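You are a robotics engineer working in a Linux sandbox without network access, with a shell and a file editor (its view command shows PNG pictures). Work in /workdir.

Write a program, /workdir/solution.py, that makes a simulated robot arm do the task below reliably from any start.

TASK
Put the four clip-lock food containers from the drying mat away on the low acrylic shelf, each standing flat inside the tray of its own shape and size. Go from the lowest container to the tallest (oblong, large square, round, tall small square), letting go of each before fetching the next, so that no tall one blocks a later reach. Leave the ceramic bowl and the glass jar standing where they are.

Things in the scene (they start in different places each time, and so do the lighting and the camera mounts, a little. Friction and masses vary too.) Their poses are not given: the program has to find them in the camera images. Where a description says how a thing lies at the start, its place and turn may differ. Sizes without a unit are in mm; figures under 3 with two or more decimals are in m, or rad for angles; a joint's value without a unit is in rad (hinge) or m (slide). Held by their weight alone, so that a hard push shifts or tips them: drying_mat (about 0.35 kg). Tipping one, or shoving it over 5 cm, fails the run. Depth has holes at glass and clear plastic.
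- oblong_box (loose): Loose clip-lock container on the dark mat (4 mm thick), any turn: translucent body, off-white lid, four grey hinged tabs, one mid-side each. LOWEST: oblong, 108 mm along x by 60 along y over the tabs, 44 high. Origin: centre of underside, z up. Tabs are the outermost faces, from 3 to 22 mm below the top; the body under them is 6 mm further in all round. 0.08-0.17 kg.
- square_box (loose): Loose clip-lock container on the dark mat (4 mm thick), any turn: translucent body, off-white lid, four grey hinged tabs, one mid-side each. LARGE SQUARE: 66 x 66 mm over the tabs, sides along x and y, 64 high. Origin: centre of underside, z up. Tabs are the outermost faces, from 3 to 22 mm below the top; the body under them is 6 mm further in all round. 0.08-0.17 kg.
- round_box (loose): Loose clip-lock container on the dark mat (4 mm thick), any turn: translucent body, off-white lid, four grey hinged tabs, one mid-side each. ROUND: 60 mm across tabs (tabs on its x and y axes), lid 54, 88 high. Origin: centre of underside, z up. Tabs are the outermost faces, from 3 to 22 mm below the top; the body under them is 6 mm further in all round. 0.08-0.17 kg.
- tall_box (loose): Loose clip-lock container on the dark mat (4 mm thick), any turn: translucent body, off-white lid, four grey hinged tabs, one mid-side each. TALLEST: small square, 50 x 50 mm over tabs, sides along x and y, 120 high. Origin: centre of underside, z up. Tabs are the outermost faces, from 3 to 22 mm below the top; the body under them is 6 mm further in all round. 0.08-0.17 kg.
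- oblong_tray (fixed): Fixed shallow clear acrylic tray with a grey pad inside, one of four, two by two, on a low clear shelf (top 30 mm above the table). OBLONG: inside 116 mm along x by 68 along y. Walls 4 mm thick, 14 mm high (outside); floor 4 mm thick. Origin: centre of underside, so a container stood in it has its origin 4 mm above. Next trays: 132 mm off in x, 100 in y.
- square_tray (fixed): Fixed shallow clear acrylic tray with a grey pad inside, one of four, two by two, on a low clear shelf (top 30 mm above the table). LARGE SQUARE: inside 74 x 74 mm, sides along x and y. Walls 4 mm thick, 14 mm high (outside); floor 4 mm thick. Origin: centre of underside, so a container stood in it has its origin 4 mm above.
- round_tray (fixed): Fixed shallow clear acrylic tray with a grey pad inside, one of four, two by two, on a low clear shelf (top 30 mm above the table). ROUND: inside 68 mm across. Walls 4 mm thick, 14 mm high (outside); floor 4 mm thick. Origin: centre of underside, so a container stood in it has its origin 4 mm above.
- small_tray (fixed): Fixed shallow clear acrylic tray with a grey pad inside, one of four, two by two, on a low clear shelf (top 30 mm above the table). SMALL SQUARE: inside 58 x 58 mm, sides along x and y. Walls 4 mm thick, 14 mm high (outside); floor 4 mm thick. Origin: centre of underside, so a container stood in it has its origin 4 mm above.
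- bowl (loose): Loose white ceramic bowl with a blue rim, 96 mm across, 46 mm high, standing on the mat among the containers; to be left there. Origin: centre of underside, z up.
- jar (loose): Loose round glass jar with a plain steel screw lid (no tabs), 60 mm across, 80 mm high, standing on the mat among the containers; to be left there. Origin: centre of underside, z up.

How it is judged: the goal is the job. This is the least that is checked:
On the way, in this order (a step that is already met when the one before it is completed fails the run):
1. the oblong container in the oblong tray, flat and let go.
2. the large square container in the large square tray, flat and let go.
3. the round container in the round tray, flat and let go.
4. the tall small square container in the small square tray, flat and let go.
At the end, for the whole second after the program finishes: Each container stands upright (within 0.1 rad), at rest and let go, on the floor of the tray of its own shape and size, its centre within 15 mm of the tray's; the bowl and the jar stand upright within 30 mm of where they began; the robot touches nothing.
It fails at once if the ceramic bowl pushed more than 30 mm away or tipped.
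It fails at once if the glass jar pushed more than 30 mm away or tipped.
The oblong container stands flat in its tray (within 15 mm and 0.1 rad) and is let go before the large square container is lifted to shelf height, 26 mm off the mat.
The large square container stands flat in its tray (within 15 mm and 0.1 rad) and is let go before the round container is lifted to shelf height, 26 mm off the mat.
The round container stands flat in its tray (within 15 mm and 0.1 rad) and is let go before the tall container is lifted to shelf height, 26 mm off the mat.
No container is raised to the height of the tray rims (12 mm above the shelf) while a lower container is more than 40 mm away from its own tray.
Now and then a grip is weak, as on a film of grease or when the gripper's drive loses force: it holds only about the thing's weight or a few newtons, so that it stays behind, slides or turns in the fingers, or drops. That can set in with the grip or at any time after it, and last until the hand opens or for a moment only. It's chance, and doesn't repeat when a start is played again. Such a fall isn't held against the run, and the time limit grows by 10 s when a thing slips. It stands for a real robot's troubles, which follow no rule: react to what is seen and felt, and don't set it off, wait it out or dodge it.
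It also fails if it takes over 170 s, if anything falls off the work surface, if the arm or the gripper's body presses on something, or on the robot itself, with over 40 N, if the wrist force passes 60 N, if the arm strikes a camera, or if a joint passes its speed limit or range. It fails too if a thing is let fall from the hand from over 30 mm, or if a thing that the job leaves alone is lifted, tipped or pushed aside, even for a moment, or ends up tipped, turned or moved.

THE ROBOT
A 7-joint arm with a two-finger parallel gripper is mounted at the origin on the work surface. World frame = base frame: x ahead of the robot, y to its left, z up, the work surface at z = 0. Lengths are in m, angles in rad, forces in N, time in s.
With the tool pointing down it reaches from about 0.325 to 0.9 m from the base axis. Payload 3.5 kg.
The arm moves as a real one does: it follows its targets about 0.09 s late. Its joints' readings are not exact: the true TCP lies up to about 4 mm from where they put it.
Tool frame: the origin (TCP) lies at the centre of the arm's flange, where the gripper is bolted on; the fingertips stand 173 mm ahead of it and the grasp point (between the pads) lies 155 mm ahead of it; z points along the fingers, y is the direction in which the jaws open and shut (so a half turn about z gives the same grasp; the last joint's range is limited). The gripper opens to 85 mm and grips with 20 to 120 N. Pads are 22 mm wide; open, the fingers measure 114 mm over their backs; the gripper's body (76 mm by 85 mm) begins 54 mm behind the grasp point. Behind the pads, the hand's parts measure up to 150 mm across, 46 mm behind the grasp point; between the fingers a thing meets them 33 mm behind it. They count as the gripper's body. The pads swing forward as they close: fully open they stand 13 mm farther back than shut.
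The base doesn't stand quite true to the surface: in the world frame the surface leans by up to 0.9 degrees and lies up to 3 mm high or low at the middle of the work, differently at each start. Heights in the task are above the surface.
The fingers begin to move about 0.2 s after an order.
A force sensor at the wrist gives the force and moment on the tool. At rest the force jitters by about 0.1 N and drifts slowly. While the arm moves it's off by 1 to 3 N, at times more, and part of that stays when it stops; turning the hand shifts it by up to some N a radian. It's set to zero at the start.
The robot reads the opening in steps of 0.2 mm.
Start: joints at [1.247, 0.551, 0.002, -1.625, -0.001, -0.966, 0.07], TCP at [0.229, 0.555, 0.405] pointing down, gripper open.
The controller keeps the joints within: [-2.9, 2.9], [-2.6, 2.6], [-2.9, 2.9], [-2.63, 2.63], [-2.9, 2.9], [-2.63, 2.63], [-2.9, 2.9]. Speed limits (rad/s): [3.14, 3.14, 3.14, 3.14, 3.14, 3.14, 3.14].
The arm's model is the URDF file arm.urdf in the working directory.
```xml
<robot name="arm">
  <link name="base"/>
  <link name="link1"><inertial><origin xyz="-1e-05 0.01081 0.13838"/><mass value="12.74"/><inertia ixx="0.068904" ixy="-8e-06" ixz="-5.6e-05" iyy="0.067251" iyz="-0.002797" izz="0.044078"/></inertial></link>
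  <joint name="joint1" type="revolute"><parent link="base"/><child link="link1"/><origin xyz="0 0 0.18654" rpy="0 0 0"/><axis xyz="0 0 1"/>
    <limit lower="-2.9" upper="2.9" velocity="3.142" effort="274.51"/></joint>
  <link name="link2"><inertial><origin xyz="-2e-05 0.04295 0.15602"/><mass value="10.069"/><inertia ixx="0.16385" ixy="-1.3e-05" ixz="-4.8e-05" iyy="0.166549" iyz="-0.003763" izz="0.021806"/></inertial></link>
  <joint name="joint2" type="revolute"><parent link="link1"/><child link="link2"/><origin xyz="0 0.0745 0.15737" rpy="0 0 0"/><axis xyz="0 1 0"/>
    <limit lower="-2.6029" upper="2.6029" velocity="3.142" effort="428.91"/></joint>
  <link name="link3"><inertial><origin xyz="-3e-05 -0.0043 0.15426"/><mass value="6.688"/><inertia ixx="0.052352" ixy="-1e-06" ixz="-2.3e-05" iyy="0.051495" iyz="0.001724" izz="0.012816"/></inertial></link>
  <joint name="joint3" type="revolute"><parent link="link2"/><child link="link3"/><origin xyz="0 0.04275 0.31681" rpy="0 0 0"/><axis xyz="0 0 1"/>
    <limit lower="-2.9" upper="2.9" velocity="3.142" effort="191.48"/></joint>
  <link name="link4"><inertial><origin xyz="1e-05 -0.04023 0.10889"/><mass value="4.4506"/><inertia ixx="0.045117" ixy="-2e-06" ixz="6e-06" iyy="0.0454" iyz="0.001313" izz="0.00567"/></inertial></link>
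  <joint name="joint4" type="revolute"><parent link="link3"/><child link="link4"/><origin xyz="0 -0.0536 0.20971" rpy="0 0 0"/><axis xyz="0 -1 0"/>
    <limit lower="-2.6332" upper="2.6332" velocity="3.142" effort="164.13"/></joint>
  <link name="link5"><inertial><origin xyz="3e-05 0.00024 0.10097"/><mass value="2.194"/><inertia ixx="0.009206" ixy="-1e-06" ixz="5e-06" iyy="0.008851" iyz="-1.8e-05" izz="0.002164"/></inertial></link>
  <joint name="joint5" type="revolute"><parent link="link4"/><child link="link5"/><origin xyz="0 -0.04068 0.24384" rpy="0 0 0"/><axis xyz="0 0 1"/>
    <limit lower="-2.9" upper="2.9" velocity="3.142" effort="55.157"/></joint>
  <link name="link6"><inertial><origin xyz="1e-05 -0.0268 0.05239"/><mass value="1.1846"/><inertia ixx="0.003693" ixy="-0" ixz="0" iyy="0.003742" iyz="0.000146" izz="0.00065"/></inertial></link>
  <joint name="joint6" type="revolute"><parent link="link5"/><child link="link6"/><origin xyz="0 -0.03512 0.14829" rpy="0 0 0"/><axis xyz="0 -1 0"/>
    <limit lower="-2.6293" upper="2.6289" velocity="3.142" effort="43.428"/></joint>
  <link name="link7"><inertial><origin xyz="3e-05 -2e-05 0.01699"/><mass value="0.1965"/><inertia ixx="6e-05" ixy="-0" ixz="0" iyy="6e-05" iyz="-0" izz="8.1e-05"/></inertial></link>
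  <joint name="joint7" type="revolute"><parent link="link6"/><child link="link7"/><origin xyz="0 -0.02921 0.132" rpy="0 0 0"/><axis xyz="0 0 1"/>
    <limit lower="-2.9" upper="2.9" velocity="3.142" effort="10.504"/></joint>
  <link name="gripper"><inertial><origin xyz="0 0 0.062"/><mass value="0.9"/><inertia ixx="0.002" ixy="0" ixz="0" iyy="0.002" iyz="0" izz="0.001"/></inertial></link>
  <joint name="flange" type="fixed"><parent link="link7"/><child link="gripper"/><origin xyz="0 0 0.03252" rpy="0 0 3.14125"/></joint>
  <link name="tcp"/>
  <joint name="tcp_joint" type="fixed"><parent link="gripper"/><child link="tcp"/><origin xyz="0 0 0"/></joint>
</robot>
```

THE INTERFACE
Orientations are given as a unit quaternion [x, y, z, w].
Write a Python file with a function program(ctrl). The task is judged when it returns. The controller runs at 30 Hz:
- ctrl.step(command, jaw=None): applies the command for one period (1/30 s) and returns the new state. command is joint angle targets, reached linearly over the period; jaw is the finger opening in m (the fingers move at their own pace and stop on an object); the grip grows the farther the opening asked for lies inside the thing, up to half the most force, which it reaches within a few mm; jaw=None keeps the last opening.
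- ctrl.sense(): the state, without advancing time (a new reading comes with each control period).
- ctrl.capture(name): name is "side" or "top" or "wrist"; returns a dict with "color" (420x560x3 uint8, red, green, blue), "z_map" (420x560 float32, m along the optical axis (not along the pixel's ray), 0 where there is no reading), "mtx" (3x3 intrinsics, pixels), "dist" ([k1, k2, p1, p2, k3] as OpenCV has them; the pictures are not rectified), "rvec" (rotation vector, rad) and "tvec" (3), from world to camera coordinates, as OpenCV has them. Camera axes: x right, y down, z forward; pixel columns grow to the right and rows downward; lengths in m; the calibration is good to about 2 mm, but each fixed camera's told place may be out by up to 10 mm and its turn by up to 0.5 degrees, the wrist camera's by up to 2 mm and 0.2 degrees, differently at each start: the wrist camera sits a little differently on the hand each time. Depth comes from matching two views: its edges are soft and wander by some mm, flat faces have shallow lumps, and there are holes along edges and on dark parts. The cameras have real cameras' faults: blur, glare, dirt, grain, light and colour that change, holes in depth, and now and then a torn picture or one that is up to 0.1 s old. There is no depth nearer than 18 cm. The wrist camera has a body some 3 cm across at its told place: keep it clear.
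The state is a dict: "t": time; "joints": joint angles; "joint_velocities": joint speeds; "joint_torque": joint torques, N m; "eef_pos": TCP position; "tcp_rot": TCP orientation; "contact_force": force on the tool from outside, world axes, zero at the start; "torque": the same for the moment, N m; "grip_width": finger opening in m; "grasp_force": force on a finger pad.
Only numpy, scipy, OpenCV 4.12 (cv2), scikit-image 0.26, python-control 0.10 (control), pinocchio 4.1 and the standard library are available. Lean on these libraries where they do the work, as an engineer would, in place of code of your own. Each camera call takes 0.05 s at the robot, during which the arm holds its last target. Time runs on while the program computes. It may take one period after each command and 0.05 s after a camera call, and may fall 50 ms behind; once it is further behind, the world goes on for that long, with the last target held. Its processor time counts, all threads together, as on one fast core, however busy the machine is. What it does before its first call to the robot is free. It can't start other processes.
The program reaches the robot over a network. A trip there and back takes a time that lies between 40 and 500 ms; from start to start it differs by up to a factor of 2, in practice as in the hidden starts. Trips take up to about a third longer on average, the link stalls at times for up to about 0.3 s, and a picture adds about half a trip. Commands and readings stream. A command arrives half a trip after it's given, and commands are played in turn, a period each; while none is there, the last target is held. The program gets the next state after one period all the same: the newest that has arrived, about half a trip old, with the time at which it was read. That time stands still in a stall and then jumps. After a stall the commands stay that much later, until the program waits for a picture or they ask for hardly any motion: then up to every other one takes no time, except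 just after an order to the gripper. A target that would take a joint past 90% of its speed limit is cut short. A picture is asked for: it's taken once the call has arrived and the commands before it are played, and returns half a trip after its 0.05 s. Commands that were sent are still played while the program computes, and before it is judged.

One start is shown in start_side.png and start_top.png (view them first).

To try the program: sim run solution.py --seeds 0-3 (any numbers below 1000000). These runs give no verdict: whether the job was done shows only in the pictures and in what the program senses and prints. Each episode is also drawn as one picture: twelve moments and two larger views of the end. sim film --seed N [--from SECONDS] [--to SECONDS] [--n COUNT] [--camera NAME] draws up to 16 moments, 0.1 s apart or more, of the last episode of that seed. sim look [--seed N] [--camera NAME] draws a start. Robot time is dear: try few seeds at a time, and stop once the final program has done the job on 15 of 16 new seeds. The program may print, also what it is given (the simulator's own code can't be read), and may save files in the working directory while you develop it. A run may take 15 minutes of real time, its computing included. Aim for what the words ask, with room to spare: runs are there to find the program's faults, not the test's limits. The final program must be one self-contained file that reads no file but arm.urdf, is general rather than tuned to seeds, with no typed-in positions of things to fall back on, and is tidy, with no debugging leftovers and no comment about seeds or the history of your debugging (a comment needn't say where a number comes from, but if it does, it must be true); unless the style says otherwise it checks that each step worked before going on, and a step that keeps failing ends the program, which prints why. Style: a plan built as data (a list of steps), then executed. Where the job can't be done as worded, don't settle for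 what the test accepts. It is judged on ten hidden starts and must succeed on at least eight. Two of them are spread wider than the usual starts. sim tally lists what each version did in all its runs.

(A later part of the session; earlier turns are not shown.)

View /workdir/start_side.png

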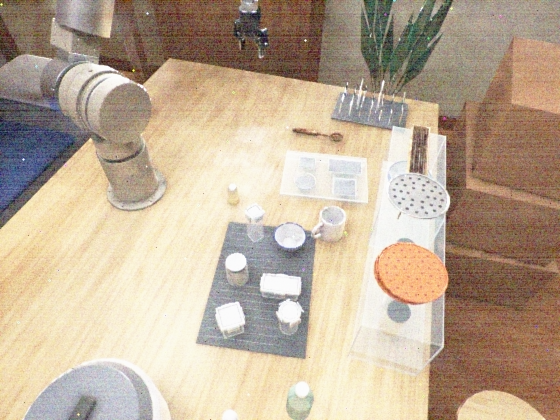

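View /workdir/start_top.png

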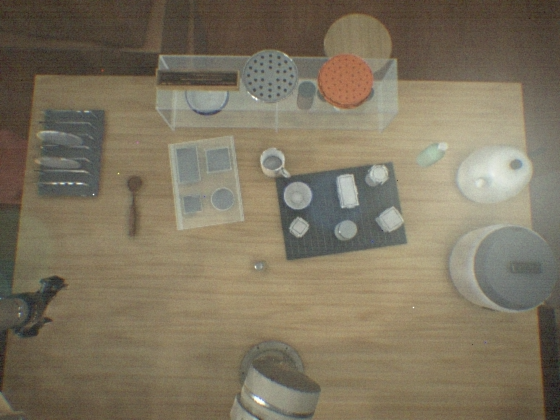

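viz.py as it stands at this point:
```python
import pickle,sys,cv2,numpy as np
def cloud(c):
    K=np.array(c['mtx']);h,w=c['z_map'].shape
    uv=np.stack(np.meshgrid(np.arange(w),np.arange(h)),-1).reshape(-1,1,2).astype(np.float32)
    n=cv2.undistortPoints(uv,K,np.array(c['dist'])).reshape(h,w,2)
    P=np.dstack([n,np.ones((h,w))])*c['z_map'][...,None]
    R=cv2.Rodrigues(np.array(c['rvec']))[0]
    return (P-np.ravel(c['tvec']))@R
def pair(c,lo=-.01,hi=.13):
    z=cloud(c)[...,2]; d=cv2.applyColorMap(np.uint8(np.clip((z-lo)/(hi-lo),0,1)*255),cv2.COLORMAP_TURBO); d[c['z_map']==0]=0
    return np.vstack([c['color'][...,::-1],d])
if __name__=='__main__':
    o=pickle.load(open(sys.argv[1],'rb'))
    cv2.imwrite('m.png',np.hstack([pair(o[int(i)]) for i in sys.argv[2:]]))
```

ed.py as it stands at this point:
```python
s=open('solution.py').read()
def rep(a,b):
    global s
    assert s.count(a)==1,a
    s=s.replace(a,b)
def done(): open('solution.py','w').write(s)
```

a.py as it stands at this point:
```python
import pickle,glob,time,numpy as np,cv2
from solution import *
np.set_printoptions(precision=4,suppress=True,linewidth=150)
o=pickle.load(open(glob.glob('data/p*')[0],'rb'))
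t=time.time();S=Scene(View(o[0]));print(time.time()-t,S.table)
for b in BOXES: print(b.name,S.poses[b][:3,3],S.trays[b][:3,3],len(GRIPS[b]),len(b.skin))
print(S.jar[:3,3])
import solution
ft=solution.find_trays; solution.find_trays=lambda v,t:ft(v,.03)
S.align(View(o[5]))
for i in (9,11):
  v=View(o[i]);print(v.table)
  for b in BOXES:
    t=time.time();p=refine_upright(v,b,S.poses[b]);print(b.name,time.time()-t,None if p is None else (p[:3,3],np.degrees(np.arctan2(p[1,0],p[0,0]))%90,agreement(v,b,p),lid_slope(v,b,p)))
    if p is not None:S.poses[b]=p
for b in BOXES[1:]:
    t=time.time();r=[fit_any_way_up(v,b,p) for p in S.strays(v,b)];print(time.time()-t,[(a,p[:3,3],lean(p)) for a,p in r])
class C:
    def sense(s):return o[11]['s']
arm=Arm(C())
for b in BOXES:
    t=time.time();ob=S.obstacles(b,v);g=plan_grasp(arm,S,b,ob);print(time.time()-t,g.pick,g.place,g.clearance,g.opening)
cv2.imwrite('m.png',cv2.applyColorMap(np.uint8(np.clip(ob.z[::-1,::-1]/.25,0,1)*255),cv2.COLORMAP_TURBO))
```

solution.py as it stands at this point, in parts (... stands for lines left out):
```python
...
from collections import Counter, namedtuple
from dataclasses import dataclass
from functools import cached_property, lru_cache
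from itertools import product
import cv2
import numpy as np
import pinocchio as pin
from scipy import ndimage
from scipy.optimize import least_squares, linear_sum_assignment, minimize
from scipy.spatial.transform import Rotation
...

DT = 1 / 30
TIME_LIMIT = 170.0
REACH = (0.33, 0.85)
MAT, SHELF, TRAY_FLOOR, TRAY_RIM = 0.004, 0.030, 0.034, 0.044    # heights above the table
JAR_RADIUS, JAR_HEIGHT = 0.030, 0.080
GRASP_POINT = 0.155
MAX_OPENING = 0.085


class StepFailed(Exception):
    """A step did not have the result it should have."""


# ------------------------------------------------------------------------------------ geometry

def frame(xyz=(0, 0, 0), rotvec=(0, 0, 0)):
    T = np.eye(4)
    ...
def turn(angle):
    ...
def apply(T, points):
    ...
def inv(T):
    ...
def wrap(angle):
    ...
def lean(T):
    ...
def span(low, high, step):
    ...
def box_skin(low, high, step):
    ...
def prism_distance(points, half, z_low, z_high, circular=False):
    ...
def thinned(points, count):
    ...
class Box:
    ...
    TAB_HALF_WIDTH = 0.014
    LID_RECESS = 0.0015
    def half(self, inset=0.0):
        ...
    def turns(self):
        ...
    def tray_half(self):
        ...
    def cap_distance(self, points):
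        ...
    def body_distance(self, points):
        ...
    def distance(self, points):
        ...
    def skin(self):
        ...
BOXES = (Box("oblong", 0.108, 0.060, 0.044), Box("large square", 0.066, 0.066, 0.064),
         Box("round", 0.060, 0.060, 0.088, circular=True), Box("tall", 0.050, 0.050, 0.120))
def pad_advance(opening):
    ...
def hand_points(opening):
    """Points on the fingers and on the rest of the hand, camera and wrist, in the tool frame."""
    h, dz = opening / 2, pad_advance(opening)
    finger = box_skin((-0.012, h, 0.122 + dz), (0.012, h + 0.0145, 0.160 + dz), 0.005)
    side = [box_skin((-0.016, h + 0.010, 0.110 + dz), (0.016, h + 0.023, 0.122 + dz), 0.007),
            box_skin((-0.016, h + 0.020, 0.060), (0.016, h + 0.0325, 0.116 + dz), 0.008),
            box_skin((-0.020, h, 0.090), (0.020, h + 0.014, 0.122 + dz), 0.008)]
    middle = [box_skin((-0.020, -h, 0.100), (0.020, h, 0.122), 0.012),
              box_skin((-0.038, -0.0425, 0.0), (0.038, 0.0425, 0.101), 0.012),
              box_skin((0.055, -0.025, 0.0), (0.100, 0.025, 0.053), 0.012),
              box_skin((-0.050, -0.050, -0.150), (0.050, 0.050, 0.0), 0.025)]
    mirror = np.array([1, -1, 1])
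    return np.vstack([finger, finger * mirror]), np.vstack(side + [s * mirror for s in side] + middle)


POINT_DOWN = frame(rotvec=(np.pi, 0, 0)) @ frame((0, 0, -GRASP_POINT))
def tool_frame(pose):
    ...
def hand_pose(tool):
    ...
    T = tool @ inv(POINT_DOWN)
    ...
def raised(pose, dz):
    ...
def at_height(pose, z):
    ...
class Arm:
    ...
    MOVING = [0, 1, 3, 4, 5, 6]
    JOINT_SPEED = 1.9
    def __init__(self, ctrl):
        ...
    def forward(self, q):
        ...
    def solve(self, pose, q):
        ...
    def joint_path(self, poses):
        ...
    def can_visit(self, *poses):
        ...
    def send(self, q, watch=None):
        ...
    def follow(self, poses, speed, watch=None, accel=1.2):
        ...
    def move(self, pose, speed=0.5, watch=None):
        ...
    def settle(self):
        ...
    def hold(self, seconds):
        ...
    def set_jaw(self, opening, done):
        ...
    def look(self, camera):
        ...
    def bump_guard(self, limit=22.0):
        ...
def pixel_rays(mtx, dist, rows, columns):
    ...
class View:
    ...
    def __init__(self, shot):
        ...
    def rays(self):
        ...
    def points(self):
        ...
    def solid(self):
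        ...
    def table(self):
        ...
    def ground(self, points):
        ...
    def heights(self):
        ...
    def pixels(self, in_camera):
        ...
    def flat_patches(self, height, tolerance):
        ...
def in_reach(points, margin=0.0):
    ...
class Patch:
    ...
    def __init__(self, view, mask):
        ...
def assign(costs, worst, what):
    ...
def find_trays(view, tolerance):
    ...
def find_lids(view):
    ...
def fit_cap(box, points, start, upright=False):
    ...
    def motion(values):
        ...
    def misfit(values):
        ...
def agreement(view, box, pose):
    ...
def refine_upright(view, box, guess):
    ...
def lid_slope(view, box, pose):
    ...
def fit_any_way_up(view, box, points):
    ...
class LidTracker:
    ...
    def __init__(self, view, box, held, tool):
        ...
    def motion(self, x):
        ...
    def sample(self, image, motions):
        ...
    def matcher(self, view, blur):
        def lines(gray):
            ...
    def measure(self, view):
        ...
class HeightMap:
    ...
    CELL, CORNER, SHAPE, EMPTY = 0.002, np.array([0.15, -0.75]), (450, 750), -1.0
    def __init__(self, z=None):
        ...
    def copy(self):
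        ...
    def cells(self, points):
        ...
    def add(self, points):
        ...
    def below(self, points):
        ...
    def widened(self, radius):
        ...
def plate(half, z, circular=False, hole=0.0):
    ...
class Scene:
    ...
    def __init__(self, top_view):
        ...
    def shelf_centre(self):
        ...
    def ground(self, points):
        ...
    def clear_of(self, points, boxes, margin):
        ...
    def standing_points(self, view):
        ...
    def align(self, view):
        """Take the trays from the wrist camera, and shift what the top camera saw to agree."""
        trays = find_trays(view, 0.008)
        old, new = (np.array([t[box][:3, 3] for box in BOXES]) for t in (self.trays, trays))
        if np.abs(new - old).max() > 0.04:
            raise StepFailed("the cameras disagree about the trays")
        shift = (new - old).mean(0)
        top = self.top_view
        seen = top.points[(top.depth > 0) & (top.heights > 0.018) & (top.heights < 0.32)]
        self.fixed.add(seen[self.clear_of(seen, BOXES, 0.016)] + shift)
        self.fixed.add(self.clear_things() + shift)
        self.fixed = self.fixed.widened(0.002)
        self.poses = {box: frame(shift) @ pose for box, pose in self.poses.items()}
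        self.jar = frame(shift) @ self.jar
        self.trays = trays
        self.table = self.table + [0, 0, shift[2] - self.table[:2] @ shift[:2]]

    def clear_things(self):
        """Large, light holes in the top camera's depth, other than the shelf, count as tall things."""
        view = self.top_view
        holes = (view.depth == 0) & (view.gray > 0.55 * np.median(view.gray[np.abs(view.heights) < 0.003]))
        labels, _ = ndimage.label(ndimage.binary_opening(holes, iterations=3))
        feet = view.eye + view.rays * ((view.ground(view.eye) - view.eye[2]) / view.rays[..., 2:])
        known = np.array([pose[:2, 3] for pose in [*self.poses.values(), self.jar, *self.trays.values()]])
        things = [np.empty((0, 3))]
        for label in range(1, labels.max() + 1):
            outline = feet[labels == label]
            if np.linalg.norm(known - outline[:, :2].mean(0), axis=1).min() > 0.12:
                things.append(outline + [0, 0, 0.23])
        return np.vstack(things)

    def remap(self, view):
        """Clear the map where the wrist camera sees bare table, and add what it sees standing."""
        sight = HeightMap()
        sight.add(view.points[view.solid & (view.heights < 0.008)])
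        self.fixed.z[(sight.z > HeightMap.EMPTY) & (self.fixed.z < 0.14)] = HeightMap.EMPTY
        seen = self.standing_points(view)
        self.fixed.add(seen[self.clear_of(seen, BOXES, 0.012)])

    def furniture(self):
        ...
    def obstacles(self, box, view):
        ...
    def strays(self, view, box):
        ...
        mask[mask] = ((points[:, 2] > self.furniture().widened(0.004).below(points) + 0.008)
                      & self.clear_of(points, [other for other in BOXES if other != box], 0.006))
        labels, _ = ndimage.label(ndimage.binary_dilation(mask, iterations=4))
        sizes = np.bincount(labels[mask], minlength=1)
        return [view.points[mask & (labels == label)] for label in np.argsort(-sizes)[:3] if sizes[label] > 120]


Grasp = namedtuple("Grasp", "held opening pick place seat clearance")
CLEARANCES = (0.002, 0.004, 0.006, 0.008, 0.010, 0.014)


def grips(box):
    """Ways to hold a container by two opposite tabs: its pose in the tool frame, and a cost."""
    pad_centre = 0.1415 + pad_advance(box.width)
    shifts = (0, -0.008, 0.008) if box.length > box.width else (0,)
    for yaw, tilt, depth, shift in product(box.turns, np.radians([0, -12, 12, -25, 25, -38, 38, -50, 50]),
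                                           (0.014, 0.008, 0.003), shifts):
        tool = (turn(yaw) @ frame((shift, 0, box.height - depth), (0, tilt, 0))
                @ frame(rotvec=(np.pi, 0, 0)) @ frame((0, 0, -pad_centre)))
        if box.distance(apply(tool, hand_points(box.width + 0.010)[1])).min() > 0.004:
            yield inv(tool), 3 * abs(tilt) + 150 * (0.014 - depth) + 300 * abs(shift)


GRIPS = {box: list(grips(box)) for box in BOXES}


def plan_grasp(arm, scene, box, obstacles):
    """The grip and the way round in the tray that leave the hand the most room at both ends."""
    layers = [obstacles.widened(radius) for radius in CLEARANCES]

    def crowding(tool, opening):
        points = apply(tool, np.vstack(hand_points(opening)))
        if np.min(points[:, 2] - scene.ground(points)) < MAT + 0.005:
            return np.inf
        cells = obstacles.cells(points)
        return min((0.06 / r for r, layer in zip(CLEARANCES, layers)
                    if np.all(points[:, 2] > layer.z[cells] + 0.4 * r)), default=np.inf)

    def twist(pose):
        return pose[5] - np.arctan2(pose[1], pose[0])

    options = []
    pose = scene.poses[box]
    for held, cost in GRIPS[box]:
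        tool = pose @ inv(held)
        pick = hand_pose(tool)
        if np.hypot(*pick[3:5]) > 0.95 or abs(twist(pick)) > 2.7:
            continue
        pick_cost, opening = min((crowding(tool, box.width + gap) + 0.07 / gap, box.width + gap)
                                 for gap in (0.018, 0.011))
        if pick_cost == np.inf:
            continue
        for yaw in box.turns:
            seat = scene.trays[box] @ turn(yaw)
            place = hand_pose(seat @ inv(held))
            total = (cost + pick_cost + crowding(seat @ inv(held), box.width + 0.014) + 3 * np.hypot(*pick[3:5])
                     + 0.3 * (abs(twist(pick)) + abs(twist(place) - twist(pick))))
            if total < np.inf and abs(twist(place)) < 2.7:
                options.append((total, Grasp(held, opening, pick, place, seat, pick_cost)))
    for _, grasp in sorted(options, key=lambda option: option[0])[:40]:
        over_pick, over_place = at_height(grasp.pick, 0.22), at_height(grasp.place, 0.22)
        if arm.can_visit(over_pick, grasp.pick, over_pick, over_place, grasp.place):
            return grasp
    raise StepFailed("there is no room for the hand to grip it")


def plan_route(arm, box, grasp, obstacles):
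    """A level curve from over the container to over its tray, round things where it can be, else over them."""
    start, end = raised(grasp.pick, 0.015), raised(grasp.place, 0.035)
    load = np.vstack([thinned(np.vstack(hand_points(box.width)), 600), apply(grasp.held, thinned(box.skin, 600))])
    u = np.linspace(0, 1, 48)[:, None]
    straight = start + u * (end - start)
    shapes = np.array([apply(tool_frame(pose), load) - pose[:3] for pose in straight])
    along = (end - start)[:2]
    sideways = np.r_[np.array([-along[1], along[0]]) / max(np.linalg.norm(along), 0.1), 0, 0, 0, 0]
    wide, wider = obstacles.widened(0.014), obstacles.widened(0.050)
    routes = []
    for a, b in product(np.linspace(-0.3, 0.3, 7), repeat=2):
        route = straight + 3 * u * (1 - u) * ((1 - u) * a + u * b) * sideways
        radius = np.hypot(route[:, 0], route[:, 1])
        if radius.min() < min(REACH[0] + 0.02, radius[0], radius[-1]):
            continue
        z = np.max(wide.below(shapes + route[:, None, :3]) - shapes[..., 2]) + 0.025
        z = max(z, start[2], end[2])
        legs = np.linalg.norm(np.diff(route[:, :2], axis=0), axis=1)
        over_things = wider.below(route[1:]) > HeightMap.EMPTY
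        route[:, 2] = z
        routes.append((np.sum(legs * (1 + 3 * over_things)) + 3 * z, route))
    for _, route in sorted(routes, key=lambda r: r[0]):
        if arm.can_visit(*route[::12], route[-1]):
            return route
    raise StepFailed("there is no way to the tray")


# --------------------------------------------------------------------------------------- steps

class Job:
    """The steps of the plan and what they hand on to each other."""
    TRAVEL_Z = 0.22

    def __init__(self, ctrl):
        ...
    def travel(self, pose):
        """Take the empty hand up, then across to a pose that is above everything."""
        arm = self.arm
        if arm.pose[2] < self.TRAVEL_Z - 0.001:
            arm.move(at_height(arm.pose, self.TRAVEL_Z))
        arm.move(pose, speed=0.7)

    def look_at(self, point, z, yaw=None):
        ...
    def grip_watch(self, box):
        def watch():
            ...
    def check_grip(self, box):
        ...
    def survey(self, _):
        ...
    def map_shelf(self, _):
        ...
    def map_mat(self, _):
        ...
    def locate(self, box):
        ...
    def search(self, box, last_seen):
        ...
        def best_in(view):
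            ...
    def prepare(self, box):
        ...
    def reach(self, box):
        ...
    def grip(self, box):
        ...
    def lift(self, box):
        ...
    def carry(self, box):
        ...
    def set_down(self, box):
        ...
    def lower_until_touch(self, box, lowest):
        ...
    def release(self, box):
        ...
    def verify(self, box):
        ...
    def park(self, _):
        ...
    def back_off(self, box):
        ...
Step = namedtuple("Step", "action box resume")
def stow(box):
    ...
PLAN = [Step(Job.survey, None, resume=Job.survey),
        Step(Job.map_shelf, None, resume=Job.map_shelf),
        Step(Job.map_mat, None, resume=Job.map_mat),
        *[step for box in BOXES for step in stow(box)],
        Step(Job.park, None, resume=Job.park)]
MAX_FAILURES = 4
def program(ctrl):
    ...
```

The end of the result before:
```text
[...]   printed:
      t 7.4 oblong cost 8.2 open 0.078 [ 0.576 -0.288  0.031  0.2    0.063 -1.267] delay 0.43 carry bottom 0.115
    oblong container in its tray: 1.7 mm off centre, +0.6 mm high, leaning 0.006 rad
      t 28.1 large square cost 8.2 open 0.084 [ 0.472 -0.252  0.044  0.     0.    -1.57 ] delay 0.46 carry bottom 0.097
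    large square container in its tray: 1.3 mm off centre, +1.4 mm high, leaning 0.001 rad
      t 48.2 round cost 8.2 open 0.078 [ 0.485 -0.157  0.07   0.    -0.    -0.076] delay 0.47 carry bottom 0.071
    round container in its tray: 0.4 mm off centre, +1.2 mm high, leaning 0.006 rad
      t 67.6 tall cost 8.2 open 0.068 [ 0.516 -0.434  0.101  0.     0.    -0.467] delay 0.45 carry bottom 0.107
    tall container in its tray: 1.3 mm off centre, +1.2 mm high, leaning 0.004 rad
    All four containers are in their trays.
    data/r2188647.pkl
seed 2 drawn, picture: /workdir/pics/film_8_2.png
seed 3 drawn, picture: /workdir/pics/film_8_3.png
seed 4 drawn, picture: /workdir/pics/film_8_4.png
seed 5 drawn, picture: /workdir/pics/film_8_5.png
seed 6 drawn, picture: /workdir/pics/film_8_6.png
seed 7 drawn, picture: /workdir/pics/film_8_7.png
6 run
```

```bash
cd /workdir; cat > rp.py <<'E'
import pickle,sys,time,numpy as np,cv2
from solution import *
np.set_printoptions(precision=4,suppress=True,linewidth=150)
def replay(f,upto=3):
    sh,rows,ev=pickle.load(open(f,'rb'))
    class C:
        def sense(s):return sh[upto]['s']
    J=Job(C());it=iter(sh)
    def la(*a,**k):
        J.view=View(next(it));return J.view
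    J.look_at=la;J.arm.look=la
    J.survey(None);J.map_shelf(None);J.map_mat(None);J.locate(BOXES[0])
    return J,sh
def hm(ob): return cv2.applyColorMap(np.uint8(np.clip(ob.z[::-1,::-1]/.2,0,1)*255),cv2.COLORMAP_TURBO)
if __name__=='__main__':
    from viz import pair
    J,sh=replay(sys.argv[1]);ob=J.scene.obstacles(BOXES[0],J.view)
    for b,p in J.scene.poses.items():print(b.name,p[:3,3],np.arctan2(p[1,0],p[0,0]))
    im=cv2.resize(hm(ob)[50:400,150:700],None,fx=2.4,fy=2.4,interpolation=cv2.INTER_NEAREST)
    cv2.imwrite('m.png',np.hstack([pair(sh[3]),im]))
E
python rp.py data/r2187174.pkl
```

View /workdir/m.png

View /workdir/pics/film_8_6.png

```text
oblong [ 0.5195 -0.2981 -0.0029] 1.601649258586188
large square [ 0.4136 -0.1877 -0.0015] 0.4051619388995072
round [ 0.4362 -0.2912 -0.0035] 1.422307777962912
tall [ 0.5332 -0.054   0.0016] 2.3033265482762877
```

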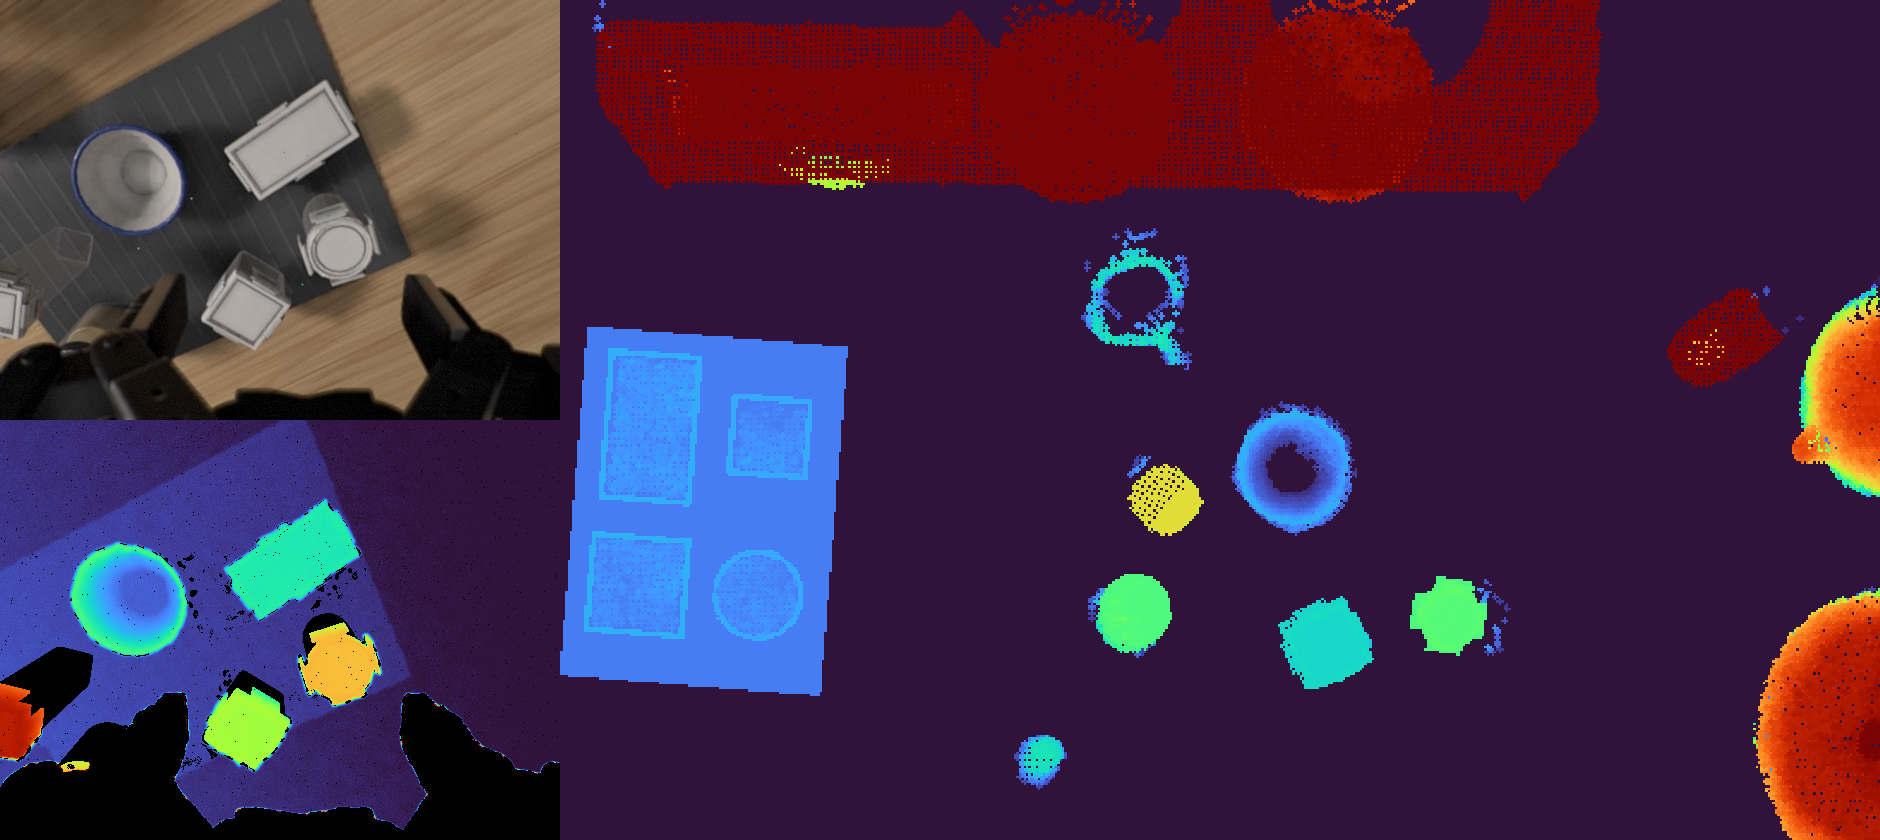

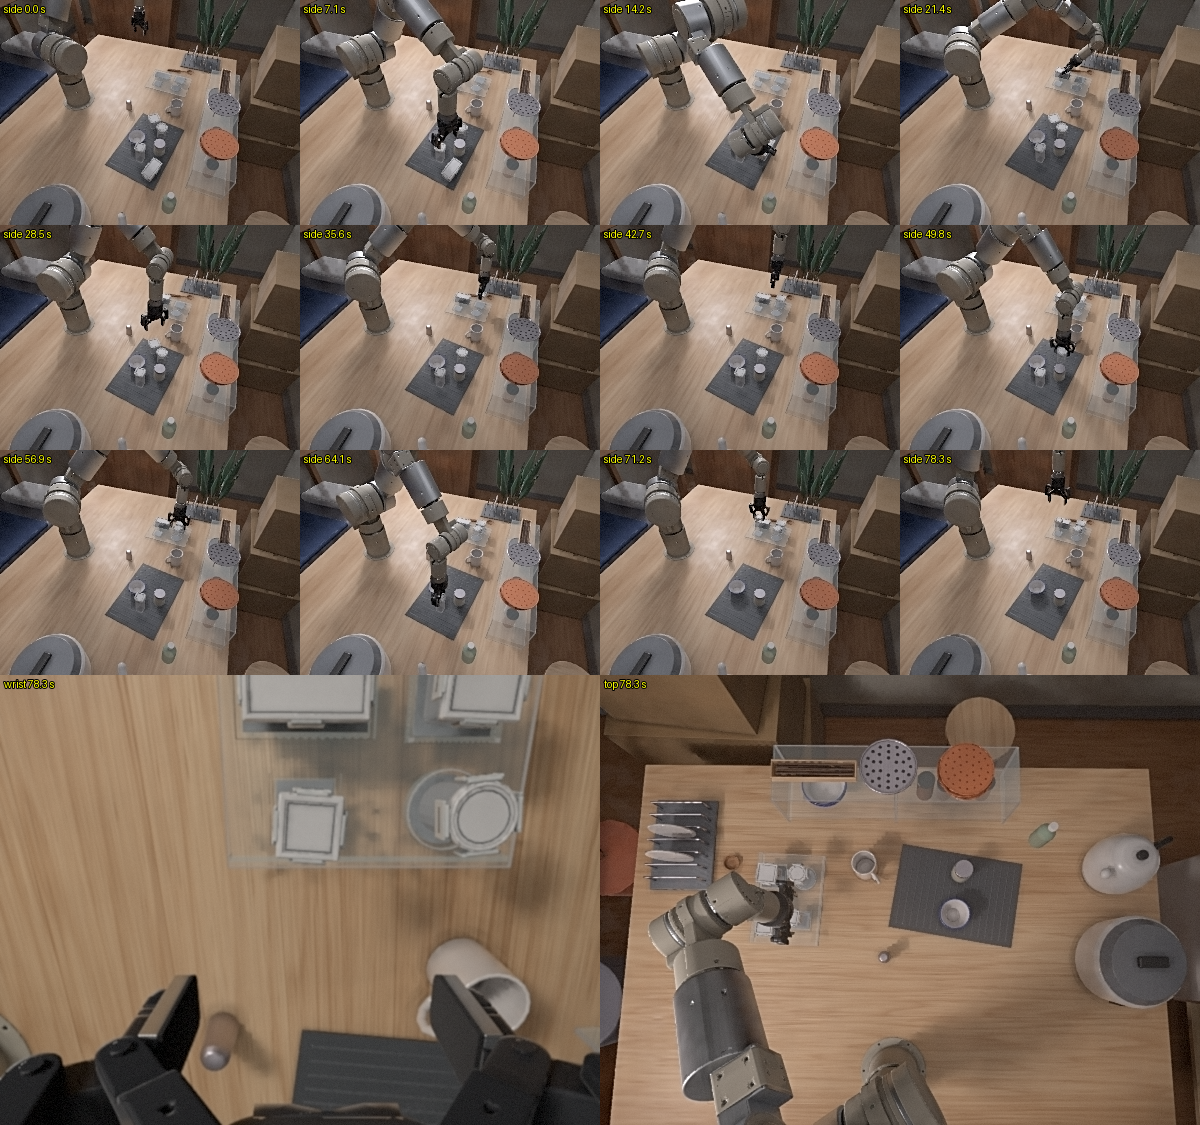

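```bash
cd /workdir; cat > gf.py <<'E'
import pickle,sys,numpy as np
for f in sys.argv[1:]:
    sh,rows,ev=pickle.load(open(f,'rb'));o=[]
    for b in ['oblong','large square','round','tall']:
        r=[x[3] for x in rows if x[0] in('lift '+b,'carry '+b,'set_down '+b)]
        if r:o.append('%s F %.0f-%.0f w %.1f-%.1f'%(b[:3],min(x['grasp_force'] for x in r),max(x['grasp_force'] for x in r),1e3*min(x['grip_width'] for x in r),1e3*max(x['grip_width'] for x in r)))
    print(f,' | '.join(o),'maxFz %.0f'%max(x[3]['contact_force'][2] for x in rows))
E
python gf.py data/r*.pkl
python - <<'E'
from ed import *
import ed
a=ed.s.index('def grips(box):'); b=ed.s.index('def plan_route')
ed.s=ed.s[:a]+'''def grips(box):
    """Ways to hold a container from above: by two opposite tabs or, if it is long, near an end of its lid."""
    long = box.length > box.width
    for yaw, tilt, depth, shift in product(box.turns, np.radians([0, -12, 12, -25, 25, -38, 38, -50, 50]),
                                           (0.014, 0.008, 0.003),
                                           (0, -0.008, 0.008, -0.033, 0.033, -0.041, 0.041) if long else (0,)):
        on_tabs = abs(shift) < box.TAB_HALF_WIDTH
        width = box.width if on_tabs else box.width - 0.006
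        tool = (turn(yaw) @ frame((shift, 0, box.height - depth), (0, tilt, 0))
                @ frame(rotvec=(np.pi, 0, 0)) @ frame((0, 0, -0.1415 - pad_advance(width))))
        fingers, hand = (apply(tool, points) for points in hand_points(width))
        if box.distance(hand).min() > 0.004 and (on_tabs or np.abs(fingers[:, 0]).min() > box.TAB_HALF_WIDTH + 0.002):
            yield Grip(inv(tool), width, 3 * abs(tilt) + 150 * (0.014 - depth) + 200 * abs(shift))


GRIPS = {box: list(grips(box)) for box in BOXES}


def plan_grasp(arm, scene, box, obstacles):
    """The grip and the way round in the tray that leave the hand the most room at both ends."""
    layers = [obstacles.widened(radius) for radius in CLEARANCES]

    def crowding(tool, opening):
        points = apply(tool, np.vstack(hand_points(opening)))
        if np.min(points[:, 2] - scene.ground(points)) < MAT + 0.005:
            return np.inf
        cells = obstacles.cells(points)
        return min((0.08 / r for r, layer in zip(CLEARANCES, layers)
                    if np.all(points[:, 2] > layer.z[cells] + 0.4 * r)), default=np.inf)

    def twist(pose):
        return pose[5] - np.arctan2(pose[1], pose[0])

    options = []
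    for held, width, cost in GRIPS[box]:
        tool = scene.poses[box] @ inv(held)
        pick = hand_pose(tool)
        if np.hypot(*pick[3:5]) > 0.95 or abs(twist(pick)) > 2.7:
            continue
        pick_cost, opening = min((crowding(tool, width + gap) + 0.07 / gap, width + gap) for gap in (0.018, 0.011))
        if pick_cost == np.inf:
            continue
        for yaw in box.turns:
            seat = scene.trays[box] @ turn(yaw)
            place = hand_pose(seat @ inv(held))
            total = (cost + pick_cost + crowding(seat @ inv(held), width + RELEASE_GAP) + 3 * np.hypot(*pick[3:5])
                     + 0.3 * (abs(twist(pick)) + abs(twist(place) - twist(pick))))
            if total < np.inf and abs(twist(place)) < 2.7:
                options.append(Grasp(held, width, opening, pick, place, seat, total))
    for grasp in sorted(options, key=lambda option: option.cost)[:40]:
        over_pick, over_place = at_height(grasp.pick, TRAVEL_Z), at_height(grasp.place, TRAVEL_Z)
        if arm.can_visit(over_pick, grasp.pick, over_pick, over_place, grasp.place):
            return grasp
    raise StepFailed("there is no room for the hand to grip it")


'''+ed.s[b:]
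rep('''Grasp = namedtuple("Grasp", "held opening pick place seat clearance")
''','''Grip = namedtuple("Grip", "held width cost")    # held: the container's pose in the tool frame
Grasp = namedtuple("Grasp", "held width opening pick place seat cost")
''')
rep("    TRAVEL_Z = 0.22\n","")
ed.s=ed.s.replace("self.TRAVEL_Z","TRAVEL_Z")
rep("MAX_OPENING = 0.085\n","MAX_OPENING = 0.085\nRELEASE_GAP = 0.014\nTRAVEL_Z = 0.22    # height of the grasp point at which the empty hand clears the containers\n")
rep("box_skin((-0.050, -0.050, -0.150), (0.050, 0.050, 0.0), 0.025)]","box_skin((-0.050, -0.050, -0.090), (0.050, 0.050, 0.0), 0.025),\n              box_skin((-0.090, -0.090, -0.230), (0.090, 0.090, -0.090), 0.030)]")
rep('''        seen = top.points[(top.depth > 0) & (top.heights > 0.018) & (top.heights < 0.32)]
        self.fixed.add(seen[self.clear_of(seen, BOXES, 0.016)] + shift)
''','''        seen = top.points[(top.depth > 0) & (top.heights > 0.018) & (top.heights < 0.32) & ~self.modelled(top)]
        self.fixed.add(seen + shift + [0, 0, 0.025])    # from so far, thin rims read too low
''')
rep('''    def clear_things(self):''','''    def modelled(self, view):
        """The pixels on or next to the containers' and the jar's lids and the trays' pads."""
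        outlines = [apply(self.jar, plate((JAR_RADIUS, JAR_RADIUS), JAR_HEIGHT, circular=True))]
        for box in BOXES:
            outlines += [apply(self.poses[box], plate(box.half(), box.height, box.circular)),
                         apply(self.trays[box], plate(box.half(), 0, box.circular))]
        mask = np.zeros(view.depth.shape, np.uint8)
        for outline in outlines:
            cv2.fillConvexPoly(mask, cv2.convexHull(np.int32(view.pixels(apply(view.to_camera, outline)) + 0.5)), 1)
        return cv2.dilate(mask, np.ones((7, 7), np.uint8)) > 0

    def clear_things(self):''')
rep('''        """Clear the map where the wrist camera sees bare table, and add what it sees standing."""''','''        """Replace the map with what the wrist camera sees, where it has a sight of it."""''')
rep('''        sight.add(view.points[view.solid & (view.heights < 0.008)])
        self.fixed.z[(sight.z > HeightMap.EMPTY) & (self.fixed.z < 0.14)] = HeightMap.EMPTY
''','''        sight.add(view.points[view.solid])
        self.fixed.z[(sight.widened(0.002).z > HeightMap.EMPTY) & (self.fixed.z < 0.14)] = HeightMap.EMPTY
''')
rep("hand_points(box.width)), 600)","hand_points(grasp.width)), 700)")
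done()
E
cat > a.py <<'E'
from rp import *
import glob
ims=[]
for f in sorted(glob.glob('data/r*.pkl')):
    J,sh=replay(f);t=time.time()
    try: J.prepare(BOXES[0]);g=J.grasp;print(f,round(time.time()-t,2),g.cost,g.width,g.opening,g.pick,inv(g.held)[:3,3],J.route[0][2]-g.pick[2])
    except StepFailed as e: print(f,e)
    im=hm(J.scene.obstacles(BOXES[0],J.view)); i,j=J.scene.fixed.cells(J.route); im[449-i,749-j]=255; ims.append(im[80:400,150:700])
ims+=[ims[0]*0]*(9-len(ims))
cv2.imwrite('m.png',np.vstack([np.hstack(ims[i:i+3]) for i in(0,3,6)]))
E
python a.py
```

View /workdir/m.png

```text
data/r2186483.pkl obl F 68-70 w 58.7-58.7 | lar F 69-70 w 64.9-64.9 | rou F 63-64 w 60.5-60.5 maxFz 48
data/r2187174.pkl  maxFz 3
data/r2187640.pkl obl F 63-65 w 59.1-59.1 | lar F 64-67 w 65.7-65.7 | rou F 62-65 w 59.5-59.7 | tal F 60-63 w 49.7-49.7 maxFz 13
data/r2187685.pkl obl F 63-65 w 59.1-59.3 | lar F 64-67 w 65.3-65.3 | rou F 62-64 w 61.2-61.2 | tal F 60-63 w 50.1-50.1 maxFz 20
data/r2187733.pkl obl F 63-66 w 59.1-59.1 | lar F 66-68 w 64.9-64.9 | rou F 60-63 w 60.9-60.9 | tal F 60-62 w 50.3-50.5 maxFz 20
data/r2187878.pkl obl F 65-66 w 58.7-58.7 | lar F 65-67 w 65.1-65.3 | rou F 62-64 w 60.3-60.3 | tal F 61-62 w 49.3-49.3 maxFz 11
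data/r2188647.pkl obl F 64-65 w 59.3-59.3 | lar F 65-67 w 65.3-65.3 | rou F 61-64 w 61.2-61.2 | tal F 61-63 w 50.1-50.1 maxFz 12
data/r2186483.pkl 0.51 20.965331687908172 0.06 0.078 [ 0.677  -0.2062  0.0373 -0.4187 -0.1228  1.856 ] [0.0632 0.     0.1766] 0.11654782061017072
data/r2187174.pkl 0.39 28.355405802989544 0.054 0.072 [ 0.5207 -0.3383  0.0291  0.2093  0.0065 -1.5399] [-0.0724 -0.      0.1836] 0.12520633649813712
data/r2187640.pkl 0.37 16.499004991960565 0.06 0.078 [ 0.5507 -0.0304  0.0332  0.      0.      0.2827] [0.     0.     0.1856] 0.06630304459995201
data/r2187685.pkl 0.42 16.6759876967691 0.06 0.078 [ 0.5207 -0.1415  0.0303  0.      0.      0.1608] [0.     0.     0.1856] 0.06909263818796244
data/r2187733.pkl 0.48 16.695092182579877 0.06 0.078 [ 0.3692 -0.3252  0.0378  0.      0.     -1.8049] [-0.     -0.      0.1856] 0.11111929583771826
data/r2187878.pkl 0.4 23.40370982006256 0.054 0.072 [ 0.6015 -0.3589  0.0368  0.      0.     -1.8725] [-0.033  -0.      0.1869] 0.12170633872176914
data/r2188647.pkl 0.46 17.724500239210332 0.06 0.078 [ 0.5762 -0.2878  0.0308  0.1999  0.0626 -1.2673] [-0.0311 -0.      0.1823] 0.11032822684375843
```

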